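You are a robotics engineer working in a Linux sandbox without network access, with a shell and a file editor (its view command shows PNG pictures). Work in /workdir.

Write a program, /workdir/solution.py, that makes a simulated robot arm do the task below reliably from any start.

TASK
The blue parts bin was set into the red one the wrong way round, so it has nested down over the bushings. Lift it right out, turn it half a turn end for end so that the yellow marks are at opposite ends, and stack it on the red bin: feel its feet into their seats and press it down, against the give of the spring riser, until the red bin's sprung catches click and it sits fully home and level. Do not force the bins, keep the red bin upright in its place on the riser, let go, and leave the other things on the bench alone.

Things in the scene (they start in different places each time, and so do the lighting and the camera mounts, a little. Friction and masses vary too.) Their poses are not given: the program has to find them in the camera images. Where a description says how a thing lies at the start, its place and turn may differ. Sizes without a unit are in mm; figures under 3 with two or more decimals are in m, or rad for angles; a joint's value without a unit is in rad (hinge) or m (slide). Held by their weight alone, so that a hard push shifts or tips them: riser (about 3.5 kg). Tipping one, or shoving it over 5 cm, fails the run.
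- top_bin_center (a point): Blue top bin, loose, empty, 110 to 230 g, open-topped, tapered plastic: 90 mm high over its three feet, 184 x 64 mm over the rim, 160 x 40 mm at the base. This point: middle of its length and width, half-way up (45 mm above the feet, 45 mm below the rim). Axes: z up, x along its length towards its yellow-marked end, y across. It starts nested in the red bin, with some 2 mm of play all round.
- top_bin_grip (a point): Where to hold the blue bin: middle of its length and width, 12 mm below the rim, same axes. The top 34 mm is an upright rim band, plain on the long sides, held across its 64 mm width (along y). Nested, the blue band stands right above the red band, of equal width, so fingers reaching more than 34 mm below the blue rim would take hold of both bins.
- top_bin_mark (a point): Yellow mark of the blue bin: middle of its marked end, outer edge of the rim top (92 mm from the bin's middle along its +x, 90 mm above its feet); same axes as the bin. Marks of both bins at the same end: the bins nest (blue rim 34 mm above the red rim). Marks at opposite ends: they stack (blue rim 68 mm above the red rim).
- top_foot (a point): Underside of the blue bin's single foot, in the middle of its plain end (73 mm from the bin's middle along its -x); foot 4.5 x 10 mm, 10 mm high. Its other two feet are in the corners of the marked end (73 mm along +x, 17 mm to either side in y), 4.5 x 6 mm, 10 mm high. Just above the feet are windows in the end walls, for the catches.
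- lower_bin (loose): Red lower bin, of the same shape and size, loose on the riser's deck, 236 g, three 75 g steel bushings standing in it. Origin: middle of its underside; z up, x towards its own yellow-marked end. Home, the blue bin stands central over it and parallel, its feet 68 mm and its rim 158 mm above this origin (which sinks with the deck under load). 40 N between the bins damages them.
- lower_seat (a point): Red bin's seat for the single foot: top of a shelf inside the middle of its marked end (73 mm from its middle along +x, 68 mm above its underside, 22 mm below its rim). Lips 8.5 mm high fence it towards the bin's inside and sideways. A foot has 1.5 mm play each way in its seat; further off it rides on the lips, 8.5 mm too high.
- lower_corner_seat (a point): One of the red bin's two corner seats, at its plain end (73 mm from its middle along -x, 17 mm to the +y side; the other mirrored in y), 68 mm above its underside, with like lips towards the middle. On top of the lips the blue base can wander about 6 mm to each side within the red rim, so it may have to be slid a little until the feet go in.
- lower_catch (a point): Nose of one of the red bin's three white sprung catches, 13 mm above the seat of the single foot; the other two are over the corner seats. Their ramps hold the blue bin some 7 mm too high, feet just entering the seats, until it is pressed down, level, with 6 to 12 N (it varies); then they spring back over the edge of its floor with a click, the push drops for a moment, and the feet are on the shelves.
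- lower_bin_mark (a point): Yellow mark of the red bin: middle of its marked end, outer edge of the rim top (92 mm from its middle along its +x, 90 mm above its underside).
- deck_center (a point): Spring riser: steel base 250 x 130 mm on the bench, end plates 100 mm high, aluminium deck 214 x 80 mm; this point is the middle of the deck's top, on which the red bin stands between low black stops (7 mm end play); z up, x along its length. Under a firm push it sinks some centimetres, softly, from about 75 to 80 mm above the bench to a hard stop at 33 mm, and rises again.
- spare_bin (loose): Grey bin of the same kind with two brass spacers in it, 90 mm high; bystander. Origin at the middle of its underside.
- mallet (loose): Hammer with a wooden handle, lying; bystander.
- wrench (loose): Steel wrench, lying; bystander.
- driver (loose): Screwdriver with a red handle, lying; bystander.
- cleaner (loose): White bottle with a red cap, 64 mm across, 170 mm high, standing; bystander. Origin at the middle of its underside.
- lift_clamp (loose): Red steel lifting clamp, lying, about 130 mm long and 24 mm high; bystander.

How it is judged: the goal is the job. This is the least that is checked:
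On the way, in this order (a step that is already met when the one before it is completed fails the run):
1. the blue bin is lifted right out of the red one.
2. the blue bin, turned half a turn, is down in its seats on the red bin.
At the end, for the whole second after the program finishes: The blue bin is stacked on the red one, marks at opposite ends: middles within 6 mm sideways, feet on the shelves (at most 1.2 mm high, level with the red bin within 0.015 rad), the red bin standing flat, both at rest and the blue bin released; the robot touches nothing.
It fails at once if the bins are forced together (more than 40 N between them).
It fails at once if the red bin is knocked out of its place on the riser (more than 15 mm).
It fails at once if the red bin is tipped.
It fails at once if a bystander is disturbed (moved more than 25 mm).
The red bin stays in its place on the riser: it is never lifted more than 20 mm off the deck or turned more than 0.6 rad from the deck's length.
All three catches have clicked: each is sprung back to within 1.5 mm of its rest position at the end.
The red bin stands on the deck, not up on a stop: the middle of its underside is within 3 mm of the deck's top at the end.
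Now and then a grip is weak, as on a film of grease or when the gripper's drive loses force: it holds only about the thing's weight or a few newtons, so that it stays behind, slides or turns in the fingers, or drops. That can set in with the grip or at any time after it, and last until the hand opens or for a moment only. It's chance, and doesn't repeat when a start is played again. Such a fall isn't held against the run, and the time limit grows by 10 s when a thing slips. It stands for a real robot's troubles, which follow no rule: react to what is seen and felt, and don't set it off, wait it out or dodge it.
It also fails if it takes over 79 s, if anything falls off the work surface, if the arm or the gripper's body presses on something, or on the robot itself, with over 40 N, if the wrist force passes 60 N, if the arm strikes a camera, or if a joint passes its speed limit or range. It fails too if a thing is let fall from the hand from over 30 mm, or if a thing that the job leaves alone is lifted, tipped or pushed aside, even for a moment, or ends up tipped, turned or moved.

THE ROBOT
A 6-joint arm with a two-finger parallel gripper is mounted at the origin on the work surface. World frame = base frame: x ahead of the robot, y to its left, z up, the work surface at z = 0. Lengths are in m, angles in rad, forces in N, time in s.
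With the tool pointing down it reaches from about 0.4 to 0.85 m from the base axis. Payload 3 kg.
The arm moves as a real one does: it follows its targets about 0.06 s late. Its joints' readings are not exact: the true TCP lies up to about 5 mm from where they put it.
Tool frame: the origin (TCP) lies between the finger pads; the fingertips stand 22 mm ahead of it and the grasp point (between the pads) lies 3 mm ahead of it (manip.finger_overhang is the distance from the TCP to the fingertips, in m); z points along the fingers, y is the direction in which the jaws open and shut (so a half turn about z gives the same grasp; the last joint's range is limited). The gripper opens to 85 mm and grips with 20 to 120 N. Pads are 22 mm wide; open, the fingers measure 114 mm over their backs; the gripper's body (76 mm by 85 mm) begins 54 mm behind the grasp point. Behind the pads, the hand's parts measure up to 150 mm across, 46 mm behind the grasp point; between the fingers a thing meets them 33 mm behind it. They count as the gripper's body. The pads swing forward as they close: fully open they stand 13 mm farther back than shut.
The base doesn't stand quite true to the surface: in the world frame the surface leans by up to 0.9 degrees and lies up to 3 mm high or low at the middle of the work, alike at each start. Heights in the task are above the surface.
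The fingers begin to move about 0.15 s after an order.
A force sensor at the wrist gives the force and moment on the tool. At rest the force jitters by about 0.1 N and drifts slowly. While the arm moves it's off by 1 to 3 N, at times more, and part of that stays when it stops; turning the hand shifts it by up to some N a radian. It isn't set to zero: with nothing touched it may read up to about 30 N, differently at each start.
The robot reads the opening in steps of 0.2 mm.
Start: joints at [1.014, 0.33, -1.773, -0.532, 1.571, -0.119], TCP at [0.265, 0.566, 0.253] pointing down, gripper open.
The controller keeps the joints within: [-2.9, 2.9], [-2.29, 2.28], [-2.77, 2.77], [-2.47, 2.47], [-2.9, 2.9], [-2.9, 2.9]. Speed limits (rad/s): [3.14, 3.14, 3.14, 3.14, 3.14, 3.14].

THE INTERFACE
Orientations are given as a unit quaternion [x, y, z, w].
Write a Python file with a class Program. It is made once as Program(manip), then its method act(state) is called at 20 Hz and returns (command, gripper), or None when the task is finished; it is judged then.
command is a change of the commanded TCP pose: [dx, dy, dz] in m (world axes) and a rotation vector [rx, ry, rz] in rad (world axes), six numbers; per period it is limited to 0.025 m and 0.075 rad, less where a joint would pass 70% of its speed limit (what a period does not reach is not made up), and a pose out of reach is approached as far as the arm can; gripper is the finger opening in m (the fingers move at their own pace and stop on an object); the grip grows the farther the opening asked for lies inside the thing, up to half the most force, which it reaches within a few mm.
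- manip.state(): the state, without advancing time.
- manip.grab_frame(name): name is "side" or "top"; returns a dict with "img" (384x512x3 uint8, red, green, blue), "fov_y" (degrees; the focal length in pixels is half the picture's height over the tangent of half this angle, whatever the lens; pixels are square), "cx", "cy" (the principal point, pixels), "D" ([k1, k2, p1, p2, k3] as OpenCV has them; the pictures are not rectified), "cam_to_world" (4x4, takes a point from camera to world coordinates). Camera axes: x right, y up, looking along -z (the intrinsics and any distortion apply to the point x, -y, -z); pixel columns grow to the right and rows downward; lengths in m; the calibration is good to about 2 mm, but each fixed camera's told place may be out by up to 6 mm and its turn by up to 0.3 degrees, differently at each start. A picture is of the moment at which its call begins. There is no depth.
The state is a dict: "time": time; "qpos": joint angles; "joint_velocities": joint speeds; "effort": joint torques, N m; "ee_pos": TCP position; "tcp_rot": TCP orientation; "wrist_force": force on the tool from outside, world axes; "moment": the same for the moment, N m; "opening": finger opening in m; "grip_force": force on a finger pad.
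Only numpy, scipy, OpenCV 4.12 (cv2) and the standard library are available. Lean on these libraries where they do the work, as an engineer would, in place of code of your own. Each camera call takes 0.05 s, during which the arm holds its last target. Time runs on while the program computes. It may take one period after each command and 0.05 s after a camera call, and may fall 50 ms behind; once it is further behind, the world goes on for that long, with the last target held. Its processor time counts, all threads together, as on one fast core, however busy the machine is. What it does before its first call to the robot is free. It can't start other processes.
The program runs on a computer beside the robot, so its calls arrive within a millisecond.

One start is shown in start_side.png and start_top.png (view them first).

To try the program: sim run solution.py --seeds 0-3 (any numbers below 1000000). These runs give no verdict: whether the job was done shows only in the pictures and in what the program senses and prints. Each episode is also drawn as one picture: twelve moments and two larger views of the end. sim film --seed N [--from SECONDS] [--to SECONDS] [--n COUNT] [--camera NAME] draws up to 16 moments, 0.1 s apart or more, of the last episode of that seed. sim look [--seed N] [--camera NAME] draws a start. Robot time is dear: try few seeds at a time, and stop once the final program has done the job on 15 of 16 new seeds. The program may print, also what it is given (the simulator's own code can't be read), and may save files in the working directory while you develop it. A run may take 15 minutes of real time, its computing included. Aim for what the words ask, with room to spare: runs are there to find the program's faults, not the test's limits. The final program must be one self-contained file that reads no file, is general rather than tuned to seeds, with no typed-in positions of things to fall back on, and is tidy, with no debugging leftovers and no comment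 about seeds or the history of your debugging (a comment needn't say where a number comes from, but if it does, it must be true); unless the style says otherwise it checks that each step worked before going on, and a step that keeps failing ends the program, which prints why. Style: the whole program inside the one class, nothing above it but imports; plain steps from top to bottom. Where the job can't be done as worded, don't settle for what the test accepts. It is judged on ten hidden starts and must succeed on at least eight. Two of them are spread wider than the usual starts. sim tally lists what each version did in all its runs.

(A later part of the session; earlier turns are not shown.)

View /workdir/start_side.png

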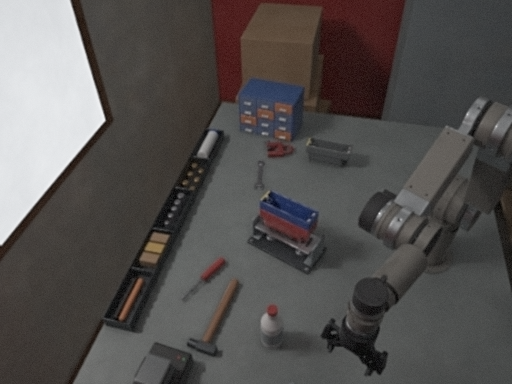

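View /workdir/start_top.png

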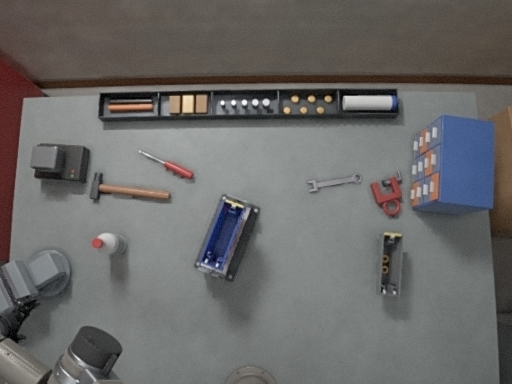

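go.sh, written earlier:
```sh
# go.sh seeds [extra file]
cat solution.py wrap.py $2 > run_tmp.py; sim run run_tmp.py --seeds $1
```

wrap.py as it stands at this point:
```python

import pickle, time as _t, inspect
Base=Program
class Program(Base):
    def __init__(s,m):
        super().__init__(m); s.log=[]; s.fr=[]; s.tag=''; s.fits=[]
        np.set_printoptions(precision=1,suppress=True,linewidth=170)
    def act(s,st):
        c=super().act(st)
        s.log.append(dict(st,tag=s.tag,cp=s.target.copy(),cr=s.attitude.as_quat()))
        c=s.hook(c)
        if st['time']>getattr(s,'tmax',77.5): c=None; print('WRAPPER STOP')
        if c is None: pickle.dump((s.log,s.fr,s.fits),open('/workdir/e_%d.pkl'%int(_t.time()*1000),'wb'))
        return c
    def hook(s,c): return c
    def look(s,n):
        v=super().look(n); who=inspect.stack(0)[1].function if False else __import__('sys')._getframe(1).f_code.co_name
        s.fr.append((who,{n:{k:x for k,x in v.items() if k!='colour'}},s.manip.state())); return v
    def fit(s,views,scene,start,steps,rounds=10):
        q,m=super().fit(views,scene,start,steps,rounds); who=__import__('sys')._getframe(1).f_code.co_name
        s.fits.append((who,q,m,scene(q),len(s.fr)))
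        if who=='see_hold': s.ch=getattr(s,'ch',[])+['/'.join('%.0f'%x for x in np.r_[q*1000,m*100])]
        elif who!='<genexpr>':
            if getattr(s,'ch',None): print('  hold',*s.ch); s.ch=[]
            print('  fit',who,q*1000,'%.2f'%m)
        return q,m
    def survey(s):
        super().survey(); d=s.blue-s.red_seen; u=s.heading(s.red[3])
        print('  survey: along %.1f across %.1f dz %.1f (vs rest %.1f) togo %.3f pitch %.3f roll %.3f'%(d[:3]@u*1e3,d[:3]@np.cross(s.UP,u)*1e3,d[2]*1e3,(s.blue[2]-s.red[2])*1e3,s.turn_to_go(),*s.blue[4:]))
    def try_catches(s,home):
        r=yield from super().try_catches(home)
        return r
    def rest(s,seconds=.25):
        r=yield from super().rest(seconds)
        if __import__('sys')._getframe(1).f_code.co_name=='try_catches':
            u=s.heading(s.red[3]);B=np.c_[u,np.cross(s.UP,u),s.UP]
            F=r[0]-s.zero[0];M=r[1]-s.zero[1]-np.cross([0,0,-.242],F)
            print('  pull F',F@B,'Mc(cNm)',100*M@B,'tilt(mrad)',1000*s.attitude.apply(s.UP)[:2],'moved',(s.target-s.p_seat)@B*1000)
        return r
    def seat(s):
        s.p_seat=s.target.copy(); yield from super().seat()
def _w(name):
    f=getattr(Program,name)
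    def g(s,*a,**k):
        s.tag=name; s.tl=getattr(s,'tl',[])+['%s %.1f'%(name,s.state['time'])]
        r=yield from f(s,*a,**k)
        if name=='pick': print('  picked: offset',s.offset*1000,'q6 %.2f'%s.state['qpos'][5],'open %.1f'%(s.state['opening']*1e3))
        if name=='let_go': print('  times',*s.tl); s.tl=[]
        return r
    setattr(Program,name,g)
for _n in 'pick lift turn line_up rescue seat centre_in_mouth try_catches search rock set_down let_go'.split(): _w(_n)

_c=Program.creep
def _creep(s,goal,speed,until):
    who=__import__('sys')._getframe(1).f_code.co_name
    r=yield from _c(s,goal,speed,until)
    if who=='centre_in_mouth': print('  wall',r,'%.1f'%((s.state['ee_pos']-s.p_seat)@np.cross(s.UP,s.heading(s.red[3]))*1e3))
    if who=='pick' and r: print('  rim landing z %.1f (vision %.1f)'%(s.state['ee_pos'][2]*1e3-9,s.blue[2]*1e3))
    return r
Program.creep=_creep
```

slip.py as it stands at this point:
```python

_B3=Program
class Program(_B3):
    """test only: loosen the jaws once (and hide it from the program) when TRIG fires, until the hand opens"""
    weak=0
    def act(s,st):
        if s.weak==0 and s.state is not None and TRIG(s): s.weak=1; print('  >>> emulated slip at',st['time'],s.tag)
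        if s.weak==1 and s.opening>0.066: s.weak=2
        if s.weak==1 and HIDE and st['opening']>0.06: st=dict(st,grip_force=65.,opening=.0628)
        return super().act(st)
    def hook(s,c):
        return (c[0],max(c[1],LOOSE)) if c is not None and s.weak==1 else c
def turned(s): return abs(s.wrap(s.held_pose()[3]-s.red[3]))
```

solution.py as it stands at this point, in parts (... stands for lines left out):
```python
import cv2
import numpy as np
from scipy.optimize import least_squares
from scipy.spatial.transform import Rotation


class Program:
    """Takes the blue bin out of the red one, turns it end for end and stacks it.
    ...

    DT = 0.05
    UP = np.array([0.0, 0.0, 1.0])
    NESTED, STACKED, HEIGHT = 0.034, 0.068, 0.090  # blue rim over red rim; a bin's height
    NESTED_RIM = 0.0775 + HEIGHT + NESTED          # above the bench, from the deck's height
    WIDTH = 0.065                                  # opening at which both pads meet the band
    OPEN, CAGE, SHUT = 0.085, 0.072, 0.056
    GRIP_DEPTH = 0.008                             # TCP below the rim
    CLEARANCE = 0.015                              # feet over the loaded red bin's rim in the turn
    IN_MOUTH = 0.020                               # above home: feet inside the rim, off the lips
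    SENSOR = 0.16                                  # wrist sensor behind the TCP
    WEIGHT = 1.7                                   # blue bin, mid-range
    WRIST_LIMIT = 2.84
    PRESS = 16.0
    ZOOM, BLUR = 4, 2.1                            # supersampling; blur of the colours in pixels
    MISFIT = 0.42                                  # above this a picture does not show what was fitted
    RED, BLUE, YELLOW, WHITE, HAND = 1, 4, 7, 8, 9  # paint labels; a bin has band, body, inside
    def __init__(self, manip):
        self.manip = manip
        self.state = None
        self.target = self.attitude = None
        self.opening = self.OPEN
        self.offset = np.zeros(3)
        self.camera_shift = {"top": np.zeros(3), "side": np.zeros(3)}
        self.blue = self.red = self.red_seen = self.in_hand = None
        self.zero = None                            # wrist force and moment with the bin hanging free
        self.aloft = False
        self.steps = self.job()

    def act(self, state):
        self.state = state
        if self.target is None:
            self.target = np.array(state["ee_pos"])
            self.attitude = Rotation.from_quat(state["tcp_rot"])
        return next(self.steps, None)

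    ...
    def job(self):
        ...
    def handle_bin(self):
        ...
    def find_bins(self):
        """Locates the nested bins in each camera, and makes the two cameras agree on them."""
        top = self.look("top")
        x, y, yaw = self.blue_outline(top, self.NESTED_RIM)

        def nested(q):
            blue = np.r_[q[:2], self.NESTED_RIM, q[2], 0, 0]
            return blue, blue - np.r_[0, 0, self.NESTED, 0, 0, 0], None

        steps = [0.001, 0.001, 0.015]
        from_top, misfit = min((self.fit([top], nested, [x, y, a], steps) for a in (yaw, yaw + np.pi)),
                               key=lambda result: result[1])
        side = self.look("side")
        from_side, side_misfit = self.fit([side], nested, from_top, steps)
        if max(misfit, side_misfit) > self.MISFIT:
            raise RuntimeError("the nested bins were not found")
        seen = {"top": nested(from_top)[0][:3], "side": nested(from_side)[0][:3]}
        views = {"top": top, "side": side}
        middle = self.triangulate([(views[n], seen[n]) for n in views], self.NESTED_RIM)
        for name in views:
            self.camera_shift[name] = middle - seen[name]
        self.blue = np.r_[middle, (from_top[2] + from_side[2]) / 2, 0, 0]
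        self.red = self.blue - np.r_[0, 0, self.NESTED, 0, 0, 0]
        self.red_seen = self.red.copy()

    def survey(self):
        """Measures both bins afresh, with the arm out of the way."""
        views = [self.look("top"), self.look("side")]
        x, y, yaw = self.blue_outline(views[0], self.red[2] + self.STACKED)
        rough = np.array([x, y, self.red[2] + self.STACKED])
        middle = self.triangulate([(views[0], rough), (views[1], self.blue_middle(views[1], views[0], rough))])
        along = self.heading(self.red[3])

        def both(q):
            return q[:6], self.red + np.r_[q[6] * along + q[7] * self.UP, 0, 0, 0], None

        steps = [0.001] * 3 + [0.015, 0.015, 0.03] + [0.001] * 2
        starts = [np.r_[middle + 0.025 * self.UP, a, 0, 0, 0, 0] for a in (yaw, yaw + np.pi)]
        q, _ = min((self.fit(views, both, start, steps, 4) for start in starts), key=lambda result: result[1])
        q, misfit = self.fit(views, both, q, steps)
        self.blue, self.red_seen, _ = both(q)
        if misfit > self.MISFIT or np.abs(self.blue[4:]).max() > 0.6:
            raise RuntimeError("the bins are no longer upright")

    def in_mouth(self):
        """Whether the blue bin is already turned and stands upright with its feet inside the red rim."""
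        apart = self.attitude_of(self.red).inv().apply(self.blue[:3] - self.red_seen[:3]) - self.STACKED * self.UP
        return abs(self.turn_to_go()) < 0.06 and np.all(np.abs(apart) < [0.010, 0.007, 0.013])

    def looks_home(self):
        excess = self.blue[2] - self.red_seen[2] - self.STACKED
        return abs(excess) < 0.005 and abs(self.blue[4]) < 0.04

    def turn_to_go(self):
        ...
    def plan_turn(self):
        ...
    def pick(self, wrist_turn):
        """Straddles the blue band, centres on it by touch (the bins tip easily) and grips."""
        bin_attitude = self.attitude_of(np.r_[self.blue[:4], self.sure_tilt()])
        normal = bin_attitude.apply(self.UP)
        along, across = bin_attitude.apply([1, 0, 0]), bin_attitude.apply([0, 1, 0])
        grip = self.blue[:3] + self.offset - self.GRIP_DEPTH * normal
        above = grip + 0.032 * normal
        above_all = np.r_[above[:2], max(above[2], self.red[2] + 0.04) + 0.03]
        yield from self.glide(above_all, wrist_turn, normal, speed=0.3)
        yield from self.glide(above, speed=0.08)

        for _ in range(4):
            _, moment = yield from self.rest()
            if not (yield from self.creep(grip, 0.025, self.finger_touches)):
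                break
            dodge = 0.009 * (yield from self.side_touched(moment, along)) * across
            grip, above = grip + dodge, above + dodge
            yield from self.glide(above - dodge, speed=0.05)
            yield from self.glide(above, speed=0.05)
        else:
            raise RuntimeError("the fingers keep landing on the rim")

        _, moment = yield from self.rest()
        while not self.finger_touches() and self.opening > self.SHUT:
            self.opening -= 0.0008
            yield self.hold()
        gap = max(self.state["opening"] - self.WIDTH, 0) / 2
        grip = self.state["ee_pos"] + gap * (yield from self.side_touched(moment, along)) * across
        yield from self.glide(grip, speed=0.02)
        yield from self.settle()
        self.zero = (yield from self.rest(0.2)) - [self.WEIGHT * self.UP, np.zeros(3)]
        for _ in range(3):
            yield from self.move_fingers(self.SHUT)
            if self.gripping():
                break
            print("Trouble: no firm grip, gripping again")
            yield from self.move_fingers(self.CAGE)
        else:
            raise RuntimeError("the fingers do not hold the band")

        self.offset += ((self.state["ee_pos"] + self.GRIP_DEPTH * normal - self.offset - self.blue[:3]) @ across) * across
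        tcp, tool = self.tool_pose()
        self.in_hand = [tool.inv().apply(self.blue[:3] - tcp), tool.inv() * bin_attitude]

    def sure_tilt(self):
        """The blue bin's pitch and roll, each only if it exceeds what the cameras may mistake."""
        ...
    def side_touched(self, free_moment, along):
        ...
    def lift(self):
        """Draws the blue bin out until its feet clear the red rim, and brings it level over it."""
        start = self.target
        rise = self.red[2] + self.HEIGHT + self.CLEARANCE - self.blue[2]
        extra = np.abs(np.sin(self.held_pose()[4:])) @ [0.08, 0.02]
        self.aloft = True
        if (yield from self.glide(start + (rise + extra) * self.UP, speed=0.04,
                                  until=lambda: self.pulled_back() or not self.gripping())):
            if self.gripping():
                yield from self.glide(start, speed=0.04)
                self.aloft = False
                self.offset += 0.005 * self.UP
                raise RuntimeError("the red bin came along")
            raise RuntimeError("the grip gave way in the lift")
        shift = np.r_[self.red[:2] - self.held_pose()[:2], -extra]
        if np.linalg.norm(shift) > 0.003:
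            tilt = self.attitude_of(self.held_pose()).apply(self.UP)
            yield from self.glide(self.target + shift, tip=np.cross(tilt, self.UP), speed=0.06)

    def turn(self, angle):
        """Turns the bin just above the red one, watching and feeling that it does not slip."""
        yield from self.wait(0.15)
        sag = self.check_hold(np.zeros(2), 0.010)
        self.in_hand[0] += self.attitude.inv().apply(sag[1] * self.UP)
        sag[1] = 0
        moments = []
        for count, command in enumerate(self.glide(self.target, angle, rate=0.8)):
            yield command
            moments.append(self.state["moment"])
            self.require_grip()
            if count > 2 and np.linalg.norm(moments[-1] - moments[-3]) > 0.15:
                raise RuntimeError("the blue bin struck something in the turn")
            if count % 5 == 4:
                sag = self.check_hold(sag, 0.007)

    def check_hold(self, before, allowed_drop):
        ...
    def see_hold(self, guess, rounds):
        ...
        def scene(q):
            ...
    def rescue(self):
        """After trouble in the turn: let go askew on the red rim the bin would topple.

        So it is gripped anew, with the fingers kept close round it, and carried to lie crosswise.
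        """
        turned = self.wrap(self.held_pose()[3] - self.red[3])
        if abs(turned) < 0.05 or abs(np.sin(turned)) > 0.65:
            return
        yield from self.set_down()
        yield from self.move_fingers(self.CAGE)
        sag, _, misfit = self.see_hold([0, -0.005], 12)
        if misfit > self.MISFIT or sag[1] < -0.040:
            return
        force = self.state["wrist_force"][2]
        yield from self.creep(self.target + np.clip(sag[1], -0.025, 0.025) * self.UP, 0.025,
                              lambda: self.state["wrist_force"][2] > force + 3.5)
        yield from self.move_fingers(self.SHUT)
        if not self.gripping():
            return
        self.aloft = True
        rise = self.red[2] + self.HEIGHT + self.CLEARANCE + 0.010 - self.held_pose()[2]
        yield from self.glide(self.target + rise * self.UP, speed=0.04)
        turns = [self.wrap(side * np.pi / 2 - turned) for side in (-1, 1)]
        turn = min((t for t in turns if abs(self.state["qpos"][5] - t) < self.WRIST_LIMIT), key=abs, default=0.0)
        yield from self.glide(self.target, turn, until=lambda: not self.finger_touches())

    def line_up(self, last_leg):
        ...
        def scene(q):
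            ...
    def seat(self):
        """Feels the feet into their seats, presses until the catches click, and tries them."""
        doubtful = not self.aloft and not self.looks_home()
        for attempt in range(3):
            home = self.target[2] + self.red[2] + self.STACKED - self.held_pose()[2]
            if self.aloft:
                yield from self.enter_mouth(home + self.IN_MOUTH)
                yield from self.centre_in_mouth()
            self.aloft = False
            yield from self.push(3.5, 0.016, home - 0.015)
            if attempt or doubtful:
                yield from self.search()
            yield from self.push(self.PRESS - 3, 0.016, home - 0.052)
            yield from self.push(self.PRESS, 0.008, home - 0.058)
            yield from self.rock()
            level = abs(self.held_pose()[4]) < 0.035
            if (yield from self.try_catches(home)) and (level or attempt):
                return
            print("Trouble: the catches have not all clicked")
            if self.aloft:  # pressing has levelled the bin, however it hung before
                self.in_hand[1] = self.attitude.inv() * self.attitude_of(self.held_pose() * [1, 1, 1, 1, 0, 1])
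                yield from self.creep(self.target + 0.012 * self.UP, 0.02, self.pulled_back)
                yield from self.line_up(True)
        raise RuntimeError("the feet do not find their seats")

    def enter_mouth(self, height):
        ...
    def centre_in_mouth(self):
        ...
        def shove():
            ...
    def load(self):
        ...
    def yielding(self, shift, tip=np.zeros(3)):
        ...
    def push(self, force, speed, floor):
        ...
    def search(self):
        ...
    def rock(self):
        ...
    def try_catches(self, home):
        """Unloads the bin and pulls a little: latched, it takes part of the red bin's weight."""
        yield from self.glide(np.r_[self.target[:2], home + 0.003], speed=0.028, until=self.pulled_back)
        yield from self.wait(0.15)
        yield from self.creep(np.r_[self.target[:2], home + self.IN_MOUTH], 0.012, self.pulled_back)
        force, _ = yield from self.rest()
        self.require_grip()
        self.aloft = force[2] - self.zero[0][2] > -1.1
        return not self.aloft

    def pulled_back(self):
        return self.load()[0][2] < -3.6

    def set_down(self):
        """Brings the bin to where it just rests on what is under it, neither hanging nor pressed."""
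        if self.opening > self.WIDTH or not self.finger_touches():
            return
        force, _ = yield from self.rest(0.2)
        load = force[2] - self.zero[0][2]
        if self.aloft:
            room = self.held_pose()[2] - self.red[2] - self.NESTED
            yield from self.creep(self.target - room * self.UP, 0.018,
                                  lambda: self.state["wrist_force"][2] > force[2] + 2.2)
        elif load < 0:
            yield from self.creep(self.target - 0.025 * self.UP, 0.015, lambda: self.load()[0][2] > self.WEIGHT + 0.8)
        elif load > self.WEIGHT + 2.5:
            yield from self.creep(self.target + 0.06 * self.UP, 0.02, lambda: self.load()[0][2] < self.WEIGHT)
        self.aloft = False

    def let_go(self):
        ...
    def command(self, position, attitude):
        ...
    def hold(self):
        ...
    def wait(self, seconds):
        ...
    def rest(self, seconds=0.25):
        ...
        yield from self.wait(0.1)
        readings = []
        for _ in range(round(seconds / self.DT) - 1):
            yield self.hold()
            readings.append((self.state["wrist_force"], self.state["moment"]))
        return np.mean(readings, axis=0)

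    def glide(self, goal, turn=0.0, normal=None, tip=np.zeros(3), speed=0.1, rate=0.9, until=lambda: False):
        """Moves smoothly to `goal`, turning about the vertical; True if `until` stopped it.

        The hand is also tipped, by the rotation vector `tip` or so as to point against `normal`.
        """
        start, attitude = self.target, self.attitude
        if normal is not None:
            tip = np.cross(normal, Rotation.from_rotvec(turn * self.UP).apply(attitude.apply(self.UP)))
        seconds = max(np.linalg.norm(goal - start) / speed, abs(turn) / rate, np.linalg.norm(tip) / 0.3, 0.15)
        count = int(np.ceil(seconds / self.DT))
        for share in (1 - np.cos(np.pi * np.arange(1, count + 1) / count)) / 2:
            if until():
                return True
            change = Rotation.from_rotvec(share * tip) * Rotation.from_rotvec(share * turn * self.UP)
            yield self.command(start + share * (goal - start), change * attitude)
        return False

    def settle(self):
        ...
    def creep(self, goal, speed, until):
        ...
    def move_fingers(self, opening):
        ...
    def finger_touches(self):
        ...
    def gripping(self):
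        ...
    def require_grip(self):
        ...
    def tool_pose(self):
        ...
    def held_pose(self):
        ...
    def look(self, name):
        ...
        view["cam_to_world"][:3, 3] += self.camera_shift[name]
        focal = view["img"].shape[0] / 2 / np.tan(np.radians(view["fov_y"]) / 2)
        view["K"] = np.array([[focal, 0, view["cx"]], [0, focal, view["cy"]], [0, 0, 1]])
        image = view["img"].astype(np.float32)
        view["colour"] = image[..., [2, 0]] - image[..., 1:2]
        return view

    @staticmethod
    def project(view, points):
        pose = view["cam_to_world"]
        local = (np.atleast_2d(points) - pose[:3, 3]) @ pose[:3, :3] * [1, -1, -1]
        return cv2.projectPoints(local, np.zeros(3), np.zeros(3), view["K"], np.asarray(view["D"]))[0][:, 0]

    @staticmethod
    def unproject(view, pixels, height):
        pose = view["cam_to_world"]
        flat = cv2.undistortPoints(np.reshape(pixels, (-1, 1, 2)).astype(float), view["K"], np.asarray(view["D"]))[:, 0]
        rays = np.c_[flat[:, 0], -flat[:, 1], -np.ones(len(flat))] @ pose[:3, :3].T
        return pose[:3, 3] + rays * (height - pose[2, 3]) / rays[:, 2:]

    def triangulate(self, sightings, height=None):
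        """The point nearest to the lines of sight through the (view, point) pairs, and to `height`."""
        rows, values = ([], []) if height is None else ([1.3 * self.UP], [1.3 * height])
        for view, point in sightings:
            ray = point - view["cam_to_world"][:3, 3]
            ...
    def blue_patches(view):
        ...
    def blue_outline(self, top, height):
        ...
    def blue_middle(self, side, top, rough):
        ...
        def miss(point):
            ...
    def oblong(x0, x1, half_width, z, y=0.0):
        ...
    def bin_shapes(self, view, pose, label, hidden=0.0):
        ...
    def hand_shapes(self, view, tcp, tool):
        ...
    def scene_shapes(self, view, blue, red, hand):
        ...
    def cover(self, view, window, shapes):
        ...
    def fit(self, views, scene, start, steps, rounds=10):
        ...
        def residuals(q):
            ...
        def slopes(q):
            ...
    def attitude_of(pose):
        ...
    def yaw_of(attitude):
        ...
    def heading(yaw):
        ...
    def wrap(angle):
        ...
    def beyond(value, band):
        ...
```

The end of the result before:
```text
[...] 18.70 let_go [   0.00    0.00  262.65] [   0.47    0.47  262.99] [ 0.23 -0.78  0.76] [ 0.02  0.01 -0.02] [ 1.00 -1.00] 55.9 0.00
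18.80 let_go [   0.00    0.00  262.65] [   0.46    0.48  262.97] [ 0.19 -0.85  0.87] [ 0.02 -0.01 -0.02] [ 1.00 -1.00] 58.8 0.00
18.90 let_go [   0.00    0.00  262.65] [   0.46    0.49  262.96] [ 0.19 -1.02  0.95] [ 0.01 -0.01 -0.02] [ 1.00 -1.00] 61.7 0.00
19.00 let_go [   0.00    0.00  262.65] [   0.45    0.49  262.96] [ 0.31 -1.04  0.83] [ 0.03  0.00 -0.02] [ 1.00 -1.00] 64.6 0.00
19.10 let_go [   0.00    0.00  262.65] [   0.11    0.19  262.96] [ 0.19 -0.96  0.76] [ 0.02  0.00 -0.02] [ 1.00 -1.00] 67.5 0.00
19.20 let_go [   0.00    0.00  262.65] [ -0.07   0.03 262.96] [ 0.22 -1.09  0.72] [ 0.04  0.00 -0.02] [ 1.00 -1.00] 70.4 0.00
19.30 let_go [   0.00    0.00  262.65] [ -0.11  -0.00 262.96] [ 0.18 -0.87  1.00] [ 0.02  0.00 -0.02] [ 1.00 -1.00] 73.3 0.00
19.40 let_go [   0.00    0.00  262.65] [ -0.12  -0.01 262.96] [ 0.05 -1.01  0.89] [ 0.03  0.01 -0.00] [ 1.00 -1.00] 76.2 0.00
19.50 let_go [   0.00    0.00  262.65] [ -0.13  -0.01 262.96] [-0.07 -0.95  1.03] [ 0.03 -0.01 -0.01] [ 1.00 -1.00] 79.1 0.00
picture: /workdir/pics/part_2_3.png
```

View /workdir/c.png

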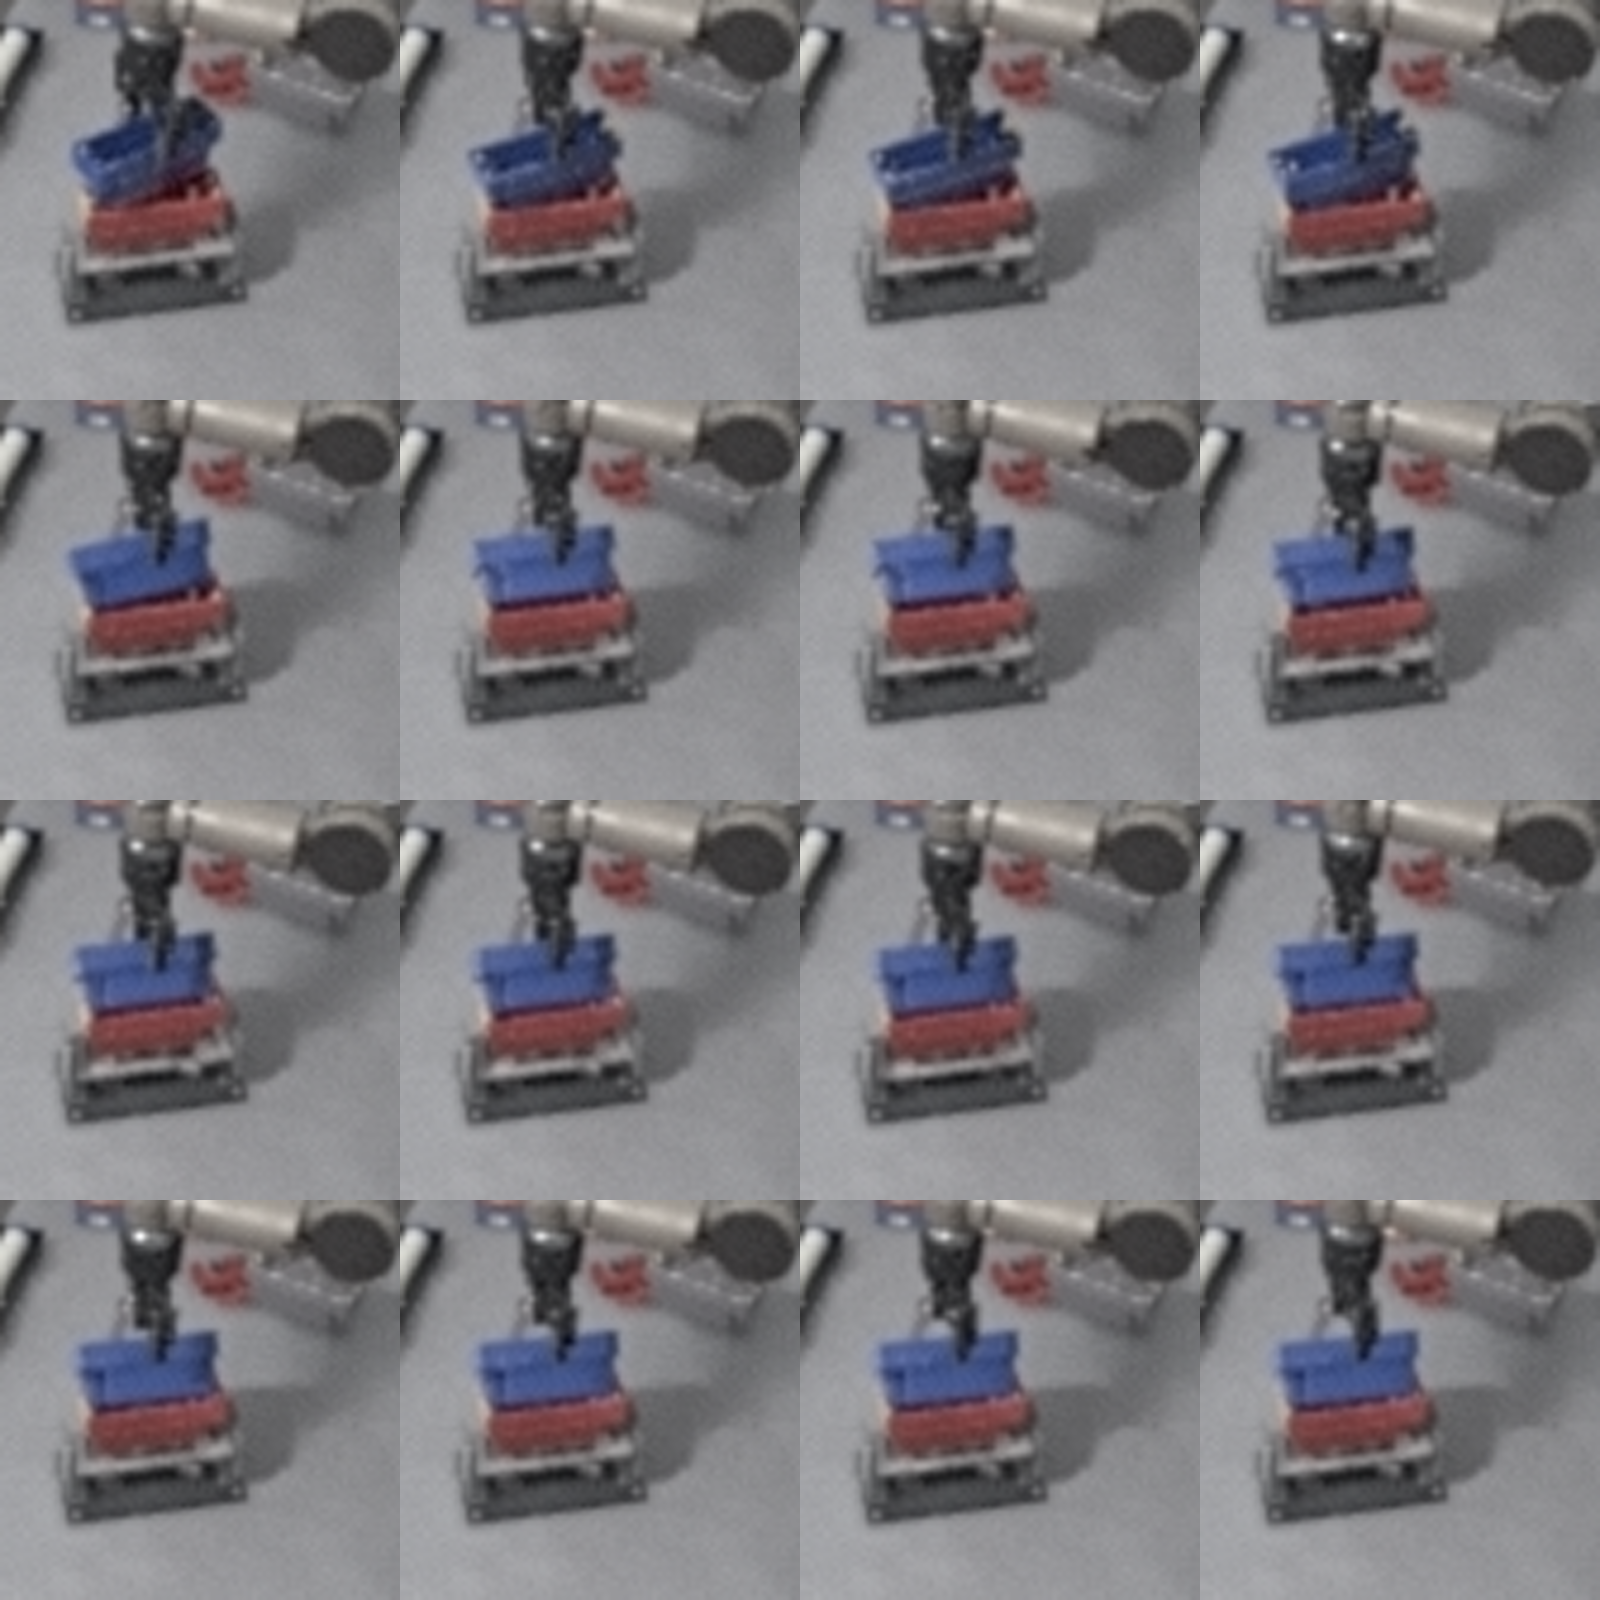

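```bash
cd /workdir; python3 - <<'E'
s=open('solution.py').read()
def rep(a,b):
    global s
    assert s.count(a)==1,a
    s=s.replace(a,b)
def between(a,b,new):
    global s
    i=s.index(a);j=s.index(b,i);s=s[:i]+new+s[j:]
rep("    GRIP_DEPTH = 0.008                             # TCP below the rim\n","    SHALLOW, DEEP = 0.012, 0.019                   # TCP below the rim: nested (off the red band); free\n")
rep("        grip = self.blue[:3] + self.offset - self.GRIP_DEPTH * normal\n        above = grip + 0.032 * normal\n",
"        self.depth = self.SHALLOW if self.blue[2] - self.red[2] < self.NESTED + 0.015 else self.DEEP\n        rim = self.blue[:3] + self.offset\n        grip, above = rim - self.depth * normal, rim + 0.021 * normal\n")
rep('''        self.offset += ((self.state["ee_pos"] + self.GRIP_DEPTH * normal - self.offset - self.blue[:3]) @ across) * across''','''        self.offset += ((self.state["ee_pos"] - rim) @ across) * across''')
s=s.replace("self.GRIP_DEPTH","self.depth")
rep("self.in_hand = None\n","self.in_hand = self.depth = None\n")
rep('''        if abs(turned) < 0.05 or abs(np.sin(turned)) > 0.65:
''','''        if abs(turned) < 0.05 or abs(np.sin(turned)) > 0.65 or not self.finger_touches():
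''')
rep("np.abs(self.blue[4:]).max() > 0.6","np.abs(self.blue[4:]).max() > 0.9")
rep('''def glide(self, goal, turn=0.0, normal=None, tip=np.zeros(3), speed''','''def glide(self, goal, turn=0.0, tip=np.zeros(3), speed''')
rep('''        """Moves smoothly to `goal`, turning about the vertical; True if `until` stopped it.

        The hand is also tipped, by the rotation vector `tip` or so as to point against `normal`.
        """''','''        """Moves smoothly to `goal`, turning about the vertical and tipping; True if `until` stopped it."""''')
rep('''        if normal is not None:
            tip = np.cross(normal, Rotation.from_rotvec(turn * self.UP).apply(attitude.apply(self.UP)))
''','')
rep('''        yield from self.glide(above_all, wrist_turn, normal, speed=0.3)
''','''        pointing = (Rotation.from_rotvec(wrist_turn * self.UP) * self.attitude).apply(self.UP)
        yield from self.glide(above_all, wrist_turn, self.tipping(pointing, -normal), speed=0.3)
''')
rep("tip=np.cross(tilt, self.UP)","tip=self.tipping(tilt, self.UP)")
rep('''    @staticmethod
    def yaw_of''','''    @staticmethod
    def tipping(direction, wanted):
        """The shortest rotation vector that takes `direction` to `wanted`."""
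        return Rotation.align_vectors([wanted], [direction])[0].as_rotvec()

    @staticmethod
    def yaw_of''')
rep('''        apart = self.attitude_of(self.red).inv().apply(self.blue[:3] - self.red_seen[:3]) - self.STACKED * self.UP
''','''        apart = self.attitude_of(self.red).inv().apply(self.blue[:3] - self.red[:3]) - self.STACKED * self.UP
''')
rep("[0.010, 0.007, 0.013]","[0.012, 0.008, 0.012]")
rep('''        excess = self.blue[2] - self.red_seen[2] - self.STACKED
        return abs(excess) < 0.005 and''','''        """Whether the blue rim is level and at its stacked height; the riser's load is as at the start."""
        return abs(self.blue[2] - self.red[2] - self.STACKED) < 0.0035 and''')
rep("        self.red_seen = self.red.copy()\n","")
rep("self.red_seen = self.in_hand","self.in_hand")
rep("        self.blue, self.red_seen, _ = both(q)\n","        self.blue = q[:6]\n")
rep('"""Measures both bins afresh, with','"""Measures the blue bin afresh, with')
between("        yield from self.wait(0.15)\n        yield from self.creep(np.r_[self.target[:2], home + self.IN_MOUTH]","    def set_down",'''        while True:
            stopped = yield from self.creep(np.r_[self.target[:2], home + 0.015], 0.012, self.pulled_back)
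            force, _ = yield from self.rest()
            self.require_grip()
            self.aloft = force[2] - self.zero[0][2] > -1.2
            if not (stopped and self.aloft):
                return not self.aloft

    def pulled_back(self):
        return np.mean(self.vertical_forces) - self.zero[0][2] < -2.7

''')
rep("self.target + 0.012 * self.UP, 0.02, self.pulled_back","self.target + 0.016 * self.UP, 0.02, self.pulled_back")
rep("        self.state = state\n","        self.state = state\n        self.vertical_forces.append(state[\"wrist_force\"][2])\n")
rep("        self.aloft = False\n        self.camera","        self.aloft = False\n        self.camera") if False else None
rep("        self.steps = self.job()","        self.vertical_forces = deque(maxlen=3)\n        self.steps = self.job()")
s=s.replace("import cv2\n","from collections import deque\n\nimport cv2\n",1)
open('solution.py','w').write(s)
w=open('wrap.py').read()
w=w.replace("d=s.blue-s.red_seen","d=s.blue-s.red")
open('wrap.py','w').write(w)
s=open('slip.py').read()
s=s.replace("        if s.weak==1 and HIDE and st['opening']>0.06:","        if s.weak==1 and HIDE and st['opening']>0.06:")
open('slip.py','w').write(s)
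E
(cat slip.py; echo "LOOSE=.0645;HIDE=True;TRIG=lambda s:s.tag=='turn' and turned(s)>2.75") > x.py; sh go.sh 3 x.py; sh go.sh 8-10
```

```text
seed 3: ran (54.24 s, 1.09 s of it while the program computed)
  peaks (forces smoothed over 0.04 s; joint_speed as a share of its limit): {'wrist_N': 17.15, 'joint_speed': 0.45}
  printed:
      fit find_bins [578.1 -25.6 429.5] 0.07
      picked: offset [-0.7  1.6  0. ] q6 -0.60 open 63.0
      >>> emulated slip at 14.0083 turn
    Trouble: the blue bin struck something in the turn
      times pick 0.0 lift 8.3 turn 10.1 rescue 14.4 set_down 14.4 set_down 19.8 let_go 21.8
      hold -1/-3/-60/20 -0/-0/-61/20 -0/-1/-49/19 -0/-0/-18/16 -1/-2/-6/14 -2/1/48/14 -2/-0/73/18 3/-3/19 4/-2/22 2/1/21 -5/0/24 -8/-3/24 -11/-1/-53/18 -11/-0/-21/17 -11/-10/-94/15
      fit survey [ 580.5  -22.6  253.4 5154.3   39.8   44.4    1.    -1. ] 0.17
      survey: along 3.1 across 1.2 dz 85.8 (vs rest 85.8) togo -1.583 pitch 0.040 roll 0.044
      picked: offset [-1.5  1.2  0. ] q6 0.96 open 63.0
      hold 1/-10/22 2/0/22 2/3/23 -0/5/20 -3/0/25 -7/-0/-66/22 -7/2/-26/17 -3/2/34/17 -1/1/72/17
      fit line_up [ 3.   1.9  0.2  2.5 -3.1] 0.18
      wall True 6.4
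      wall True -8.8
      pull F [-0.5  0.9 -1.8] Mc(cNm) [-8.1 -8.6 -1.5] tilt(mrad) [-1.1 -0.5] moved [ -1.4  -0.1 -23.9]
      times pick 25.1 lift 32.9 turn 33.4 line_up 36.0 seat 36.5 centre_in_mouth 37.9 rock 45.0 try_catches 46.2 set_down 48.3 let_go 49.0
      fit survey [ 575.1  -26.3  235.  3560.7    5.8    8.5   -2.1   -1.8] 0.13
      survey: along -3.6 across 0.1 dz 67.3 (vs rest 67.3) togo 0.011 pitch 0.006 roll 0.008
    Done: the blue bin is stacked and latched.
seed 3 drawn, picture: /workdir/pics/film_20_3.png
1 run
seed 8: ran (49.68 s, 1.12 s of it while the program computed)
  peaks (forces smoothed over 0.04 s; joint_speed as a share of its limit): {'wrist_N': 14.65, 'joint_speed': 0.44}
  printed:
      fit find_bins [ 567.8  134.3 6019.8] 0.14
      picked: offset [0.  0.1 0. ] q6 0.37 open 63.0
    Trouble: the grip gave way
      times pick 0.0 lift 7.0 turn 8.8 rescue 10.0 set_down 10.0 set_down 15.1 let_go 17.0
      hold -2/-1/33/15 -1/-0/13/15 -1/0/-8/15 -1/1/-21/14 -7/-6/109/17
      fit survey [ 570.9  136.9  248.7 1349.    10.8    2.4   -0.     0.4] 0.17
      survey: along 1.0 across -1.4 dz 80.0 (vs rest 80.0) togo 1.529 pitch 0.011 roll 0.002
      picked: offset [-0.3  0.2  0. ] q6 -1.24 open 63.7
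      hold -2/-1/19 -3/0/19 -4/1/21 -5/-0/20 -2/-1/20 -1/-1/20 -1/0/55/19 -0/1/32/16
      fit line_up [ 0.1  1.   1.  -1.3  2.6] 0.14
      wall True -6.3
      wall True 9.3
      pull F [ 0.4 -0.4 -0.3] Mc(cNm) [-14.4  -0.3   0.1] tilt(mrad) [-32.6   8.8] moved [  0.4   3.4 -38.1]
      pull F [-0.4  0.1 -1.8] Mc(cNm) [-11.7 -10.3   0.5] tilt(mrad) [-32.6   8.8] moved [  0.4   3.4 -34.5]
      times pick 20.2 lift 27.0 turn 27.6 line_up 30.1 seat 30.6 centre_in_mouth 33.1 rock 40.2 try_catches 41.4 set_down 43.5 let_go 44.2
      fit survey [ 570.5  142.   236.8 2876.6    6.   -18.8    2.3   -8.6] 0.16
      survey: along -1.6 across 3.4 dz 68.2 (vs rest 68.2) togo 0.002 pitch 0.006 roll -0.019
    Done: the blue bin is stacked and latched.
seed 9: ran (51.43 s, 1.38 s of it while the program computed)
  peaks (forces smoothed over 0.04 s; joint_speed as a share of its limit): {'wrist_N': 16.66, 'joint_speed': 0.52}
  printed:
      fit find_bins [ 553.6  140.5 6182.1] 0.08
      rim landing z 198.6 (vision 199.4)
      picked: offset [-1.  -9.1  0. ] q6 0.19 open 63.0
      hold -0/-3/12/14 1/0/-10/14 1/1/-24/15 1/3/-50/14 0/5/-65/14 -2/6/-65/16 -4/11/17 -7/12/18 -6/12/18
      fit line_up [ 8.  -7.4 -3.   1.5  6.6] 0.16
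      times pick 0.0 lift 9.8 turn 11.6 line_up 14.1 set_down 15.2 let_go 16.7
      fit survey [ 553.5  135.3  245.2 1458.8  -20.6   -8.6   -0.     0.5] 0.19
      survey: along -1.7 across 2.6 dz 79.8 (vs rest 79.8) togo 1.577 pitch -0.021 roll -0.009
      picked: offset [-6.5 -8.5  0. ] q6 1.78 open 63.4
      hold -1/-0/18 -4/1/19 -4/0/19 -4/0/17 -3/-1/17 -3/-1/17 -2/-2/28/17 -1/-2/23/14 -1/-2/4/13
      fit line_up [ 1.7 -3.1  1.7  4.1  4.3] 0.11
      wall True -9.8
      wall True 6.1
      pull F [-0.8 -0.8 -0.1] Mc(cNm) [ -5.2 -27.5  -1.7] tilt(mrad) [-6.   0.5] moved [ -1.3  -0.1 -35. ]
      pull F [-0.4 -0.5 -2.1] Mc(cNm) [ -9.8 -23.7  -3.3] tilt(mrad) [-6.   0.5] moved [ -1.3  -0.1 -29. ]
      times pick 20.0 lift 28.6 turn 29.4 line_up 32.0 seat 32.5 centre_in_mouth 34.0 rock 41.8 try_catches 43.0 set_down 45.3 let_go 46.0
      fit survey [ 554.   134.2  233.1 3033.9   -2.2  -85.5   -0.2   -1.4] 0.12
      survey: along -2.9 across 1.5 dz 67.7 (vs rest 67.7) togo 0.002 pitch -0.002 roll -0.086
    Done: the blue bin is stacked and latched.
seed 10: ran (78.83 s, 2.03 s of it while the program computed)
  peaks (forces smoothed over 0.04 s; joint_speed as a share of its limit): {'wrist_N': 2.9, 'joint_speed': 0.44}
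  printed:
      fit find_bins [503.4 138.3 311.8] 0.11
      picked: offset [ 1.6 -4.9  0. ] q6 -0.21 open 63.0
      hold 1/-3/12/18 1/-0/47/18 1/-1/65/20 1/-1/83/21 3/-2/53/17 4/-4/21 2/-0/21 -1/1/22 -3/1/24
      fit line_up [ 2.7 -0.8 -1.8  0.9  3.2] 0.23
      times pick 0.0 lift 7.1 turn 8.9 line_up 11.4 set_down 12.0 let_go 13.5
      fit survey [ 503.   133.7  247.1 5015.1   30.5   -6.7    2.2   -0.5] 0.20
      survey: along 0.7 across 3.8 dz 81.7 (vs rest 81.7) togo -1.562 pitch 0.030 roll -0.007
      picked: offset [-1.3 -5.8  0. ] q6 -1.77 open 63.2
    Trouble: the blue bin struck something in the turn
      times pick 16.7 lift 27.7 turn 28.5 rescue 30.0 set_down 30.0 set_down 35.1 let_go 37.0
      hold -0/-2/22 1/1/23 -0/-0/25 -2/-7/24 -3/-6/22 -5/-11/-64/23
      fit survey [ 504.2  128.8  246.2 4962.8   41.9   36.2    1.7   -0.7] 0.21
      survey: along 0.4 across -1.2 dz 80.8 (vs rest 80.8) togo -1.510 pitch 0.042 roll 0.036
      picked: offset [-1.2 -5.8  0. ] q6 -1.73 open 63.2
    Trouble: the blue bin struck something in the turn
      times pick 40.2 lift 46.9 turn 47.5 rescue 49.0 set_down 49.0 set_down 54.7 let_go 57.2
      hold -0/-1/23 0/0/24 -1/-2/25 -4/-8/23 -2/-4/-3/23 2/-18/23/24
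      fit survey [ 504.4  129.8  245.8 4949.2   30.6   19.     1.5   -0. ] 0.20
      survey: along 0.9 across -0.3 dz 80.4 (vs rest 80.4) togo -1.496 pitch 0.031 roll 0.019
      picked: offset [-1.2 -5.8  0. ] q6 -1.71 open 63.2
    Trouble: the blue bin struck something in the turn
    WRAPPER STOP
seed 8 drawn, picture: /workdir/pics/film_23_8.png
seed 9 drawn, picture: /workdir/pics/film_23_9.png
seed 10 drawn, picture: /workdir/pics/film_23_10.png
3 run
```

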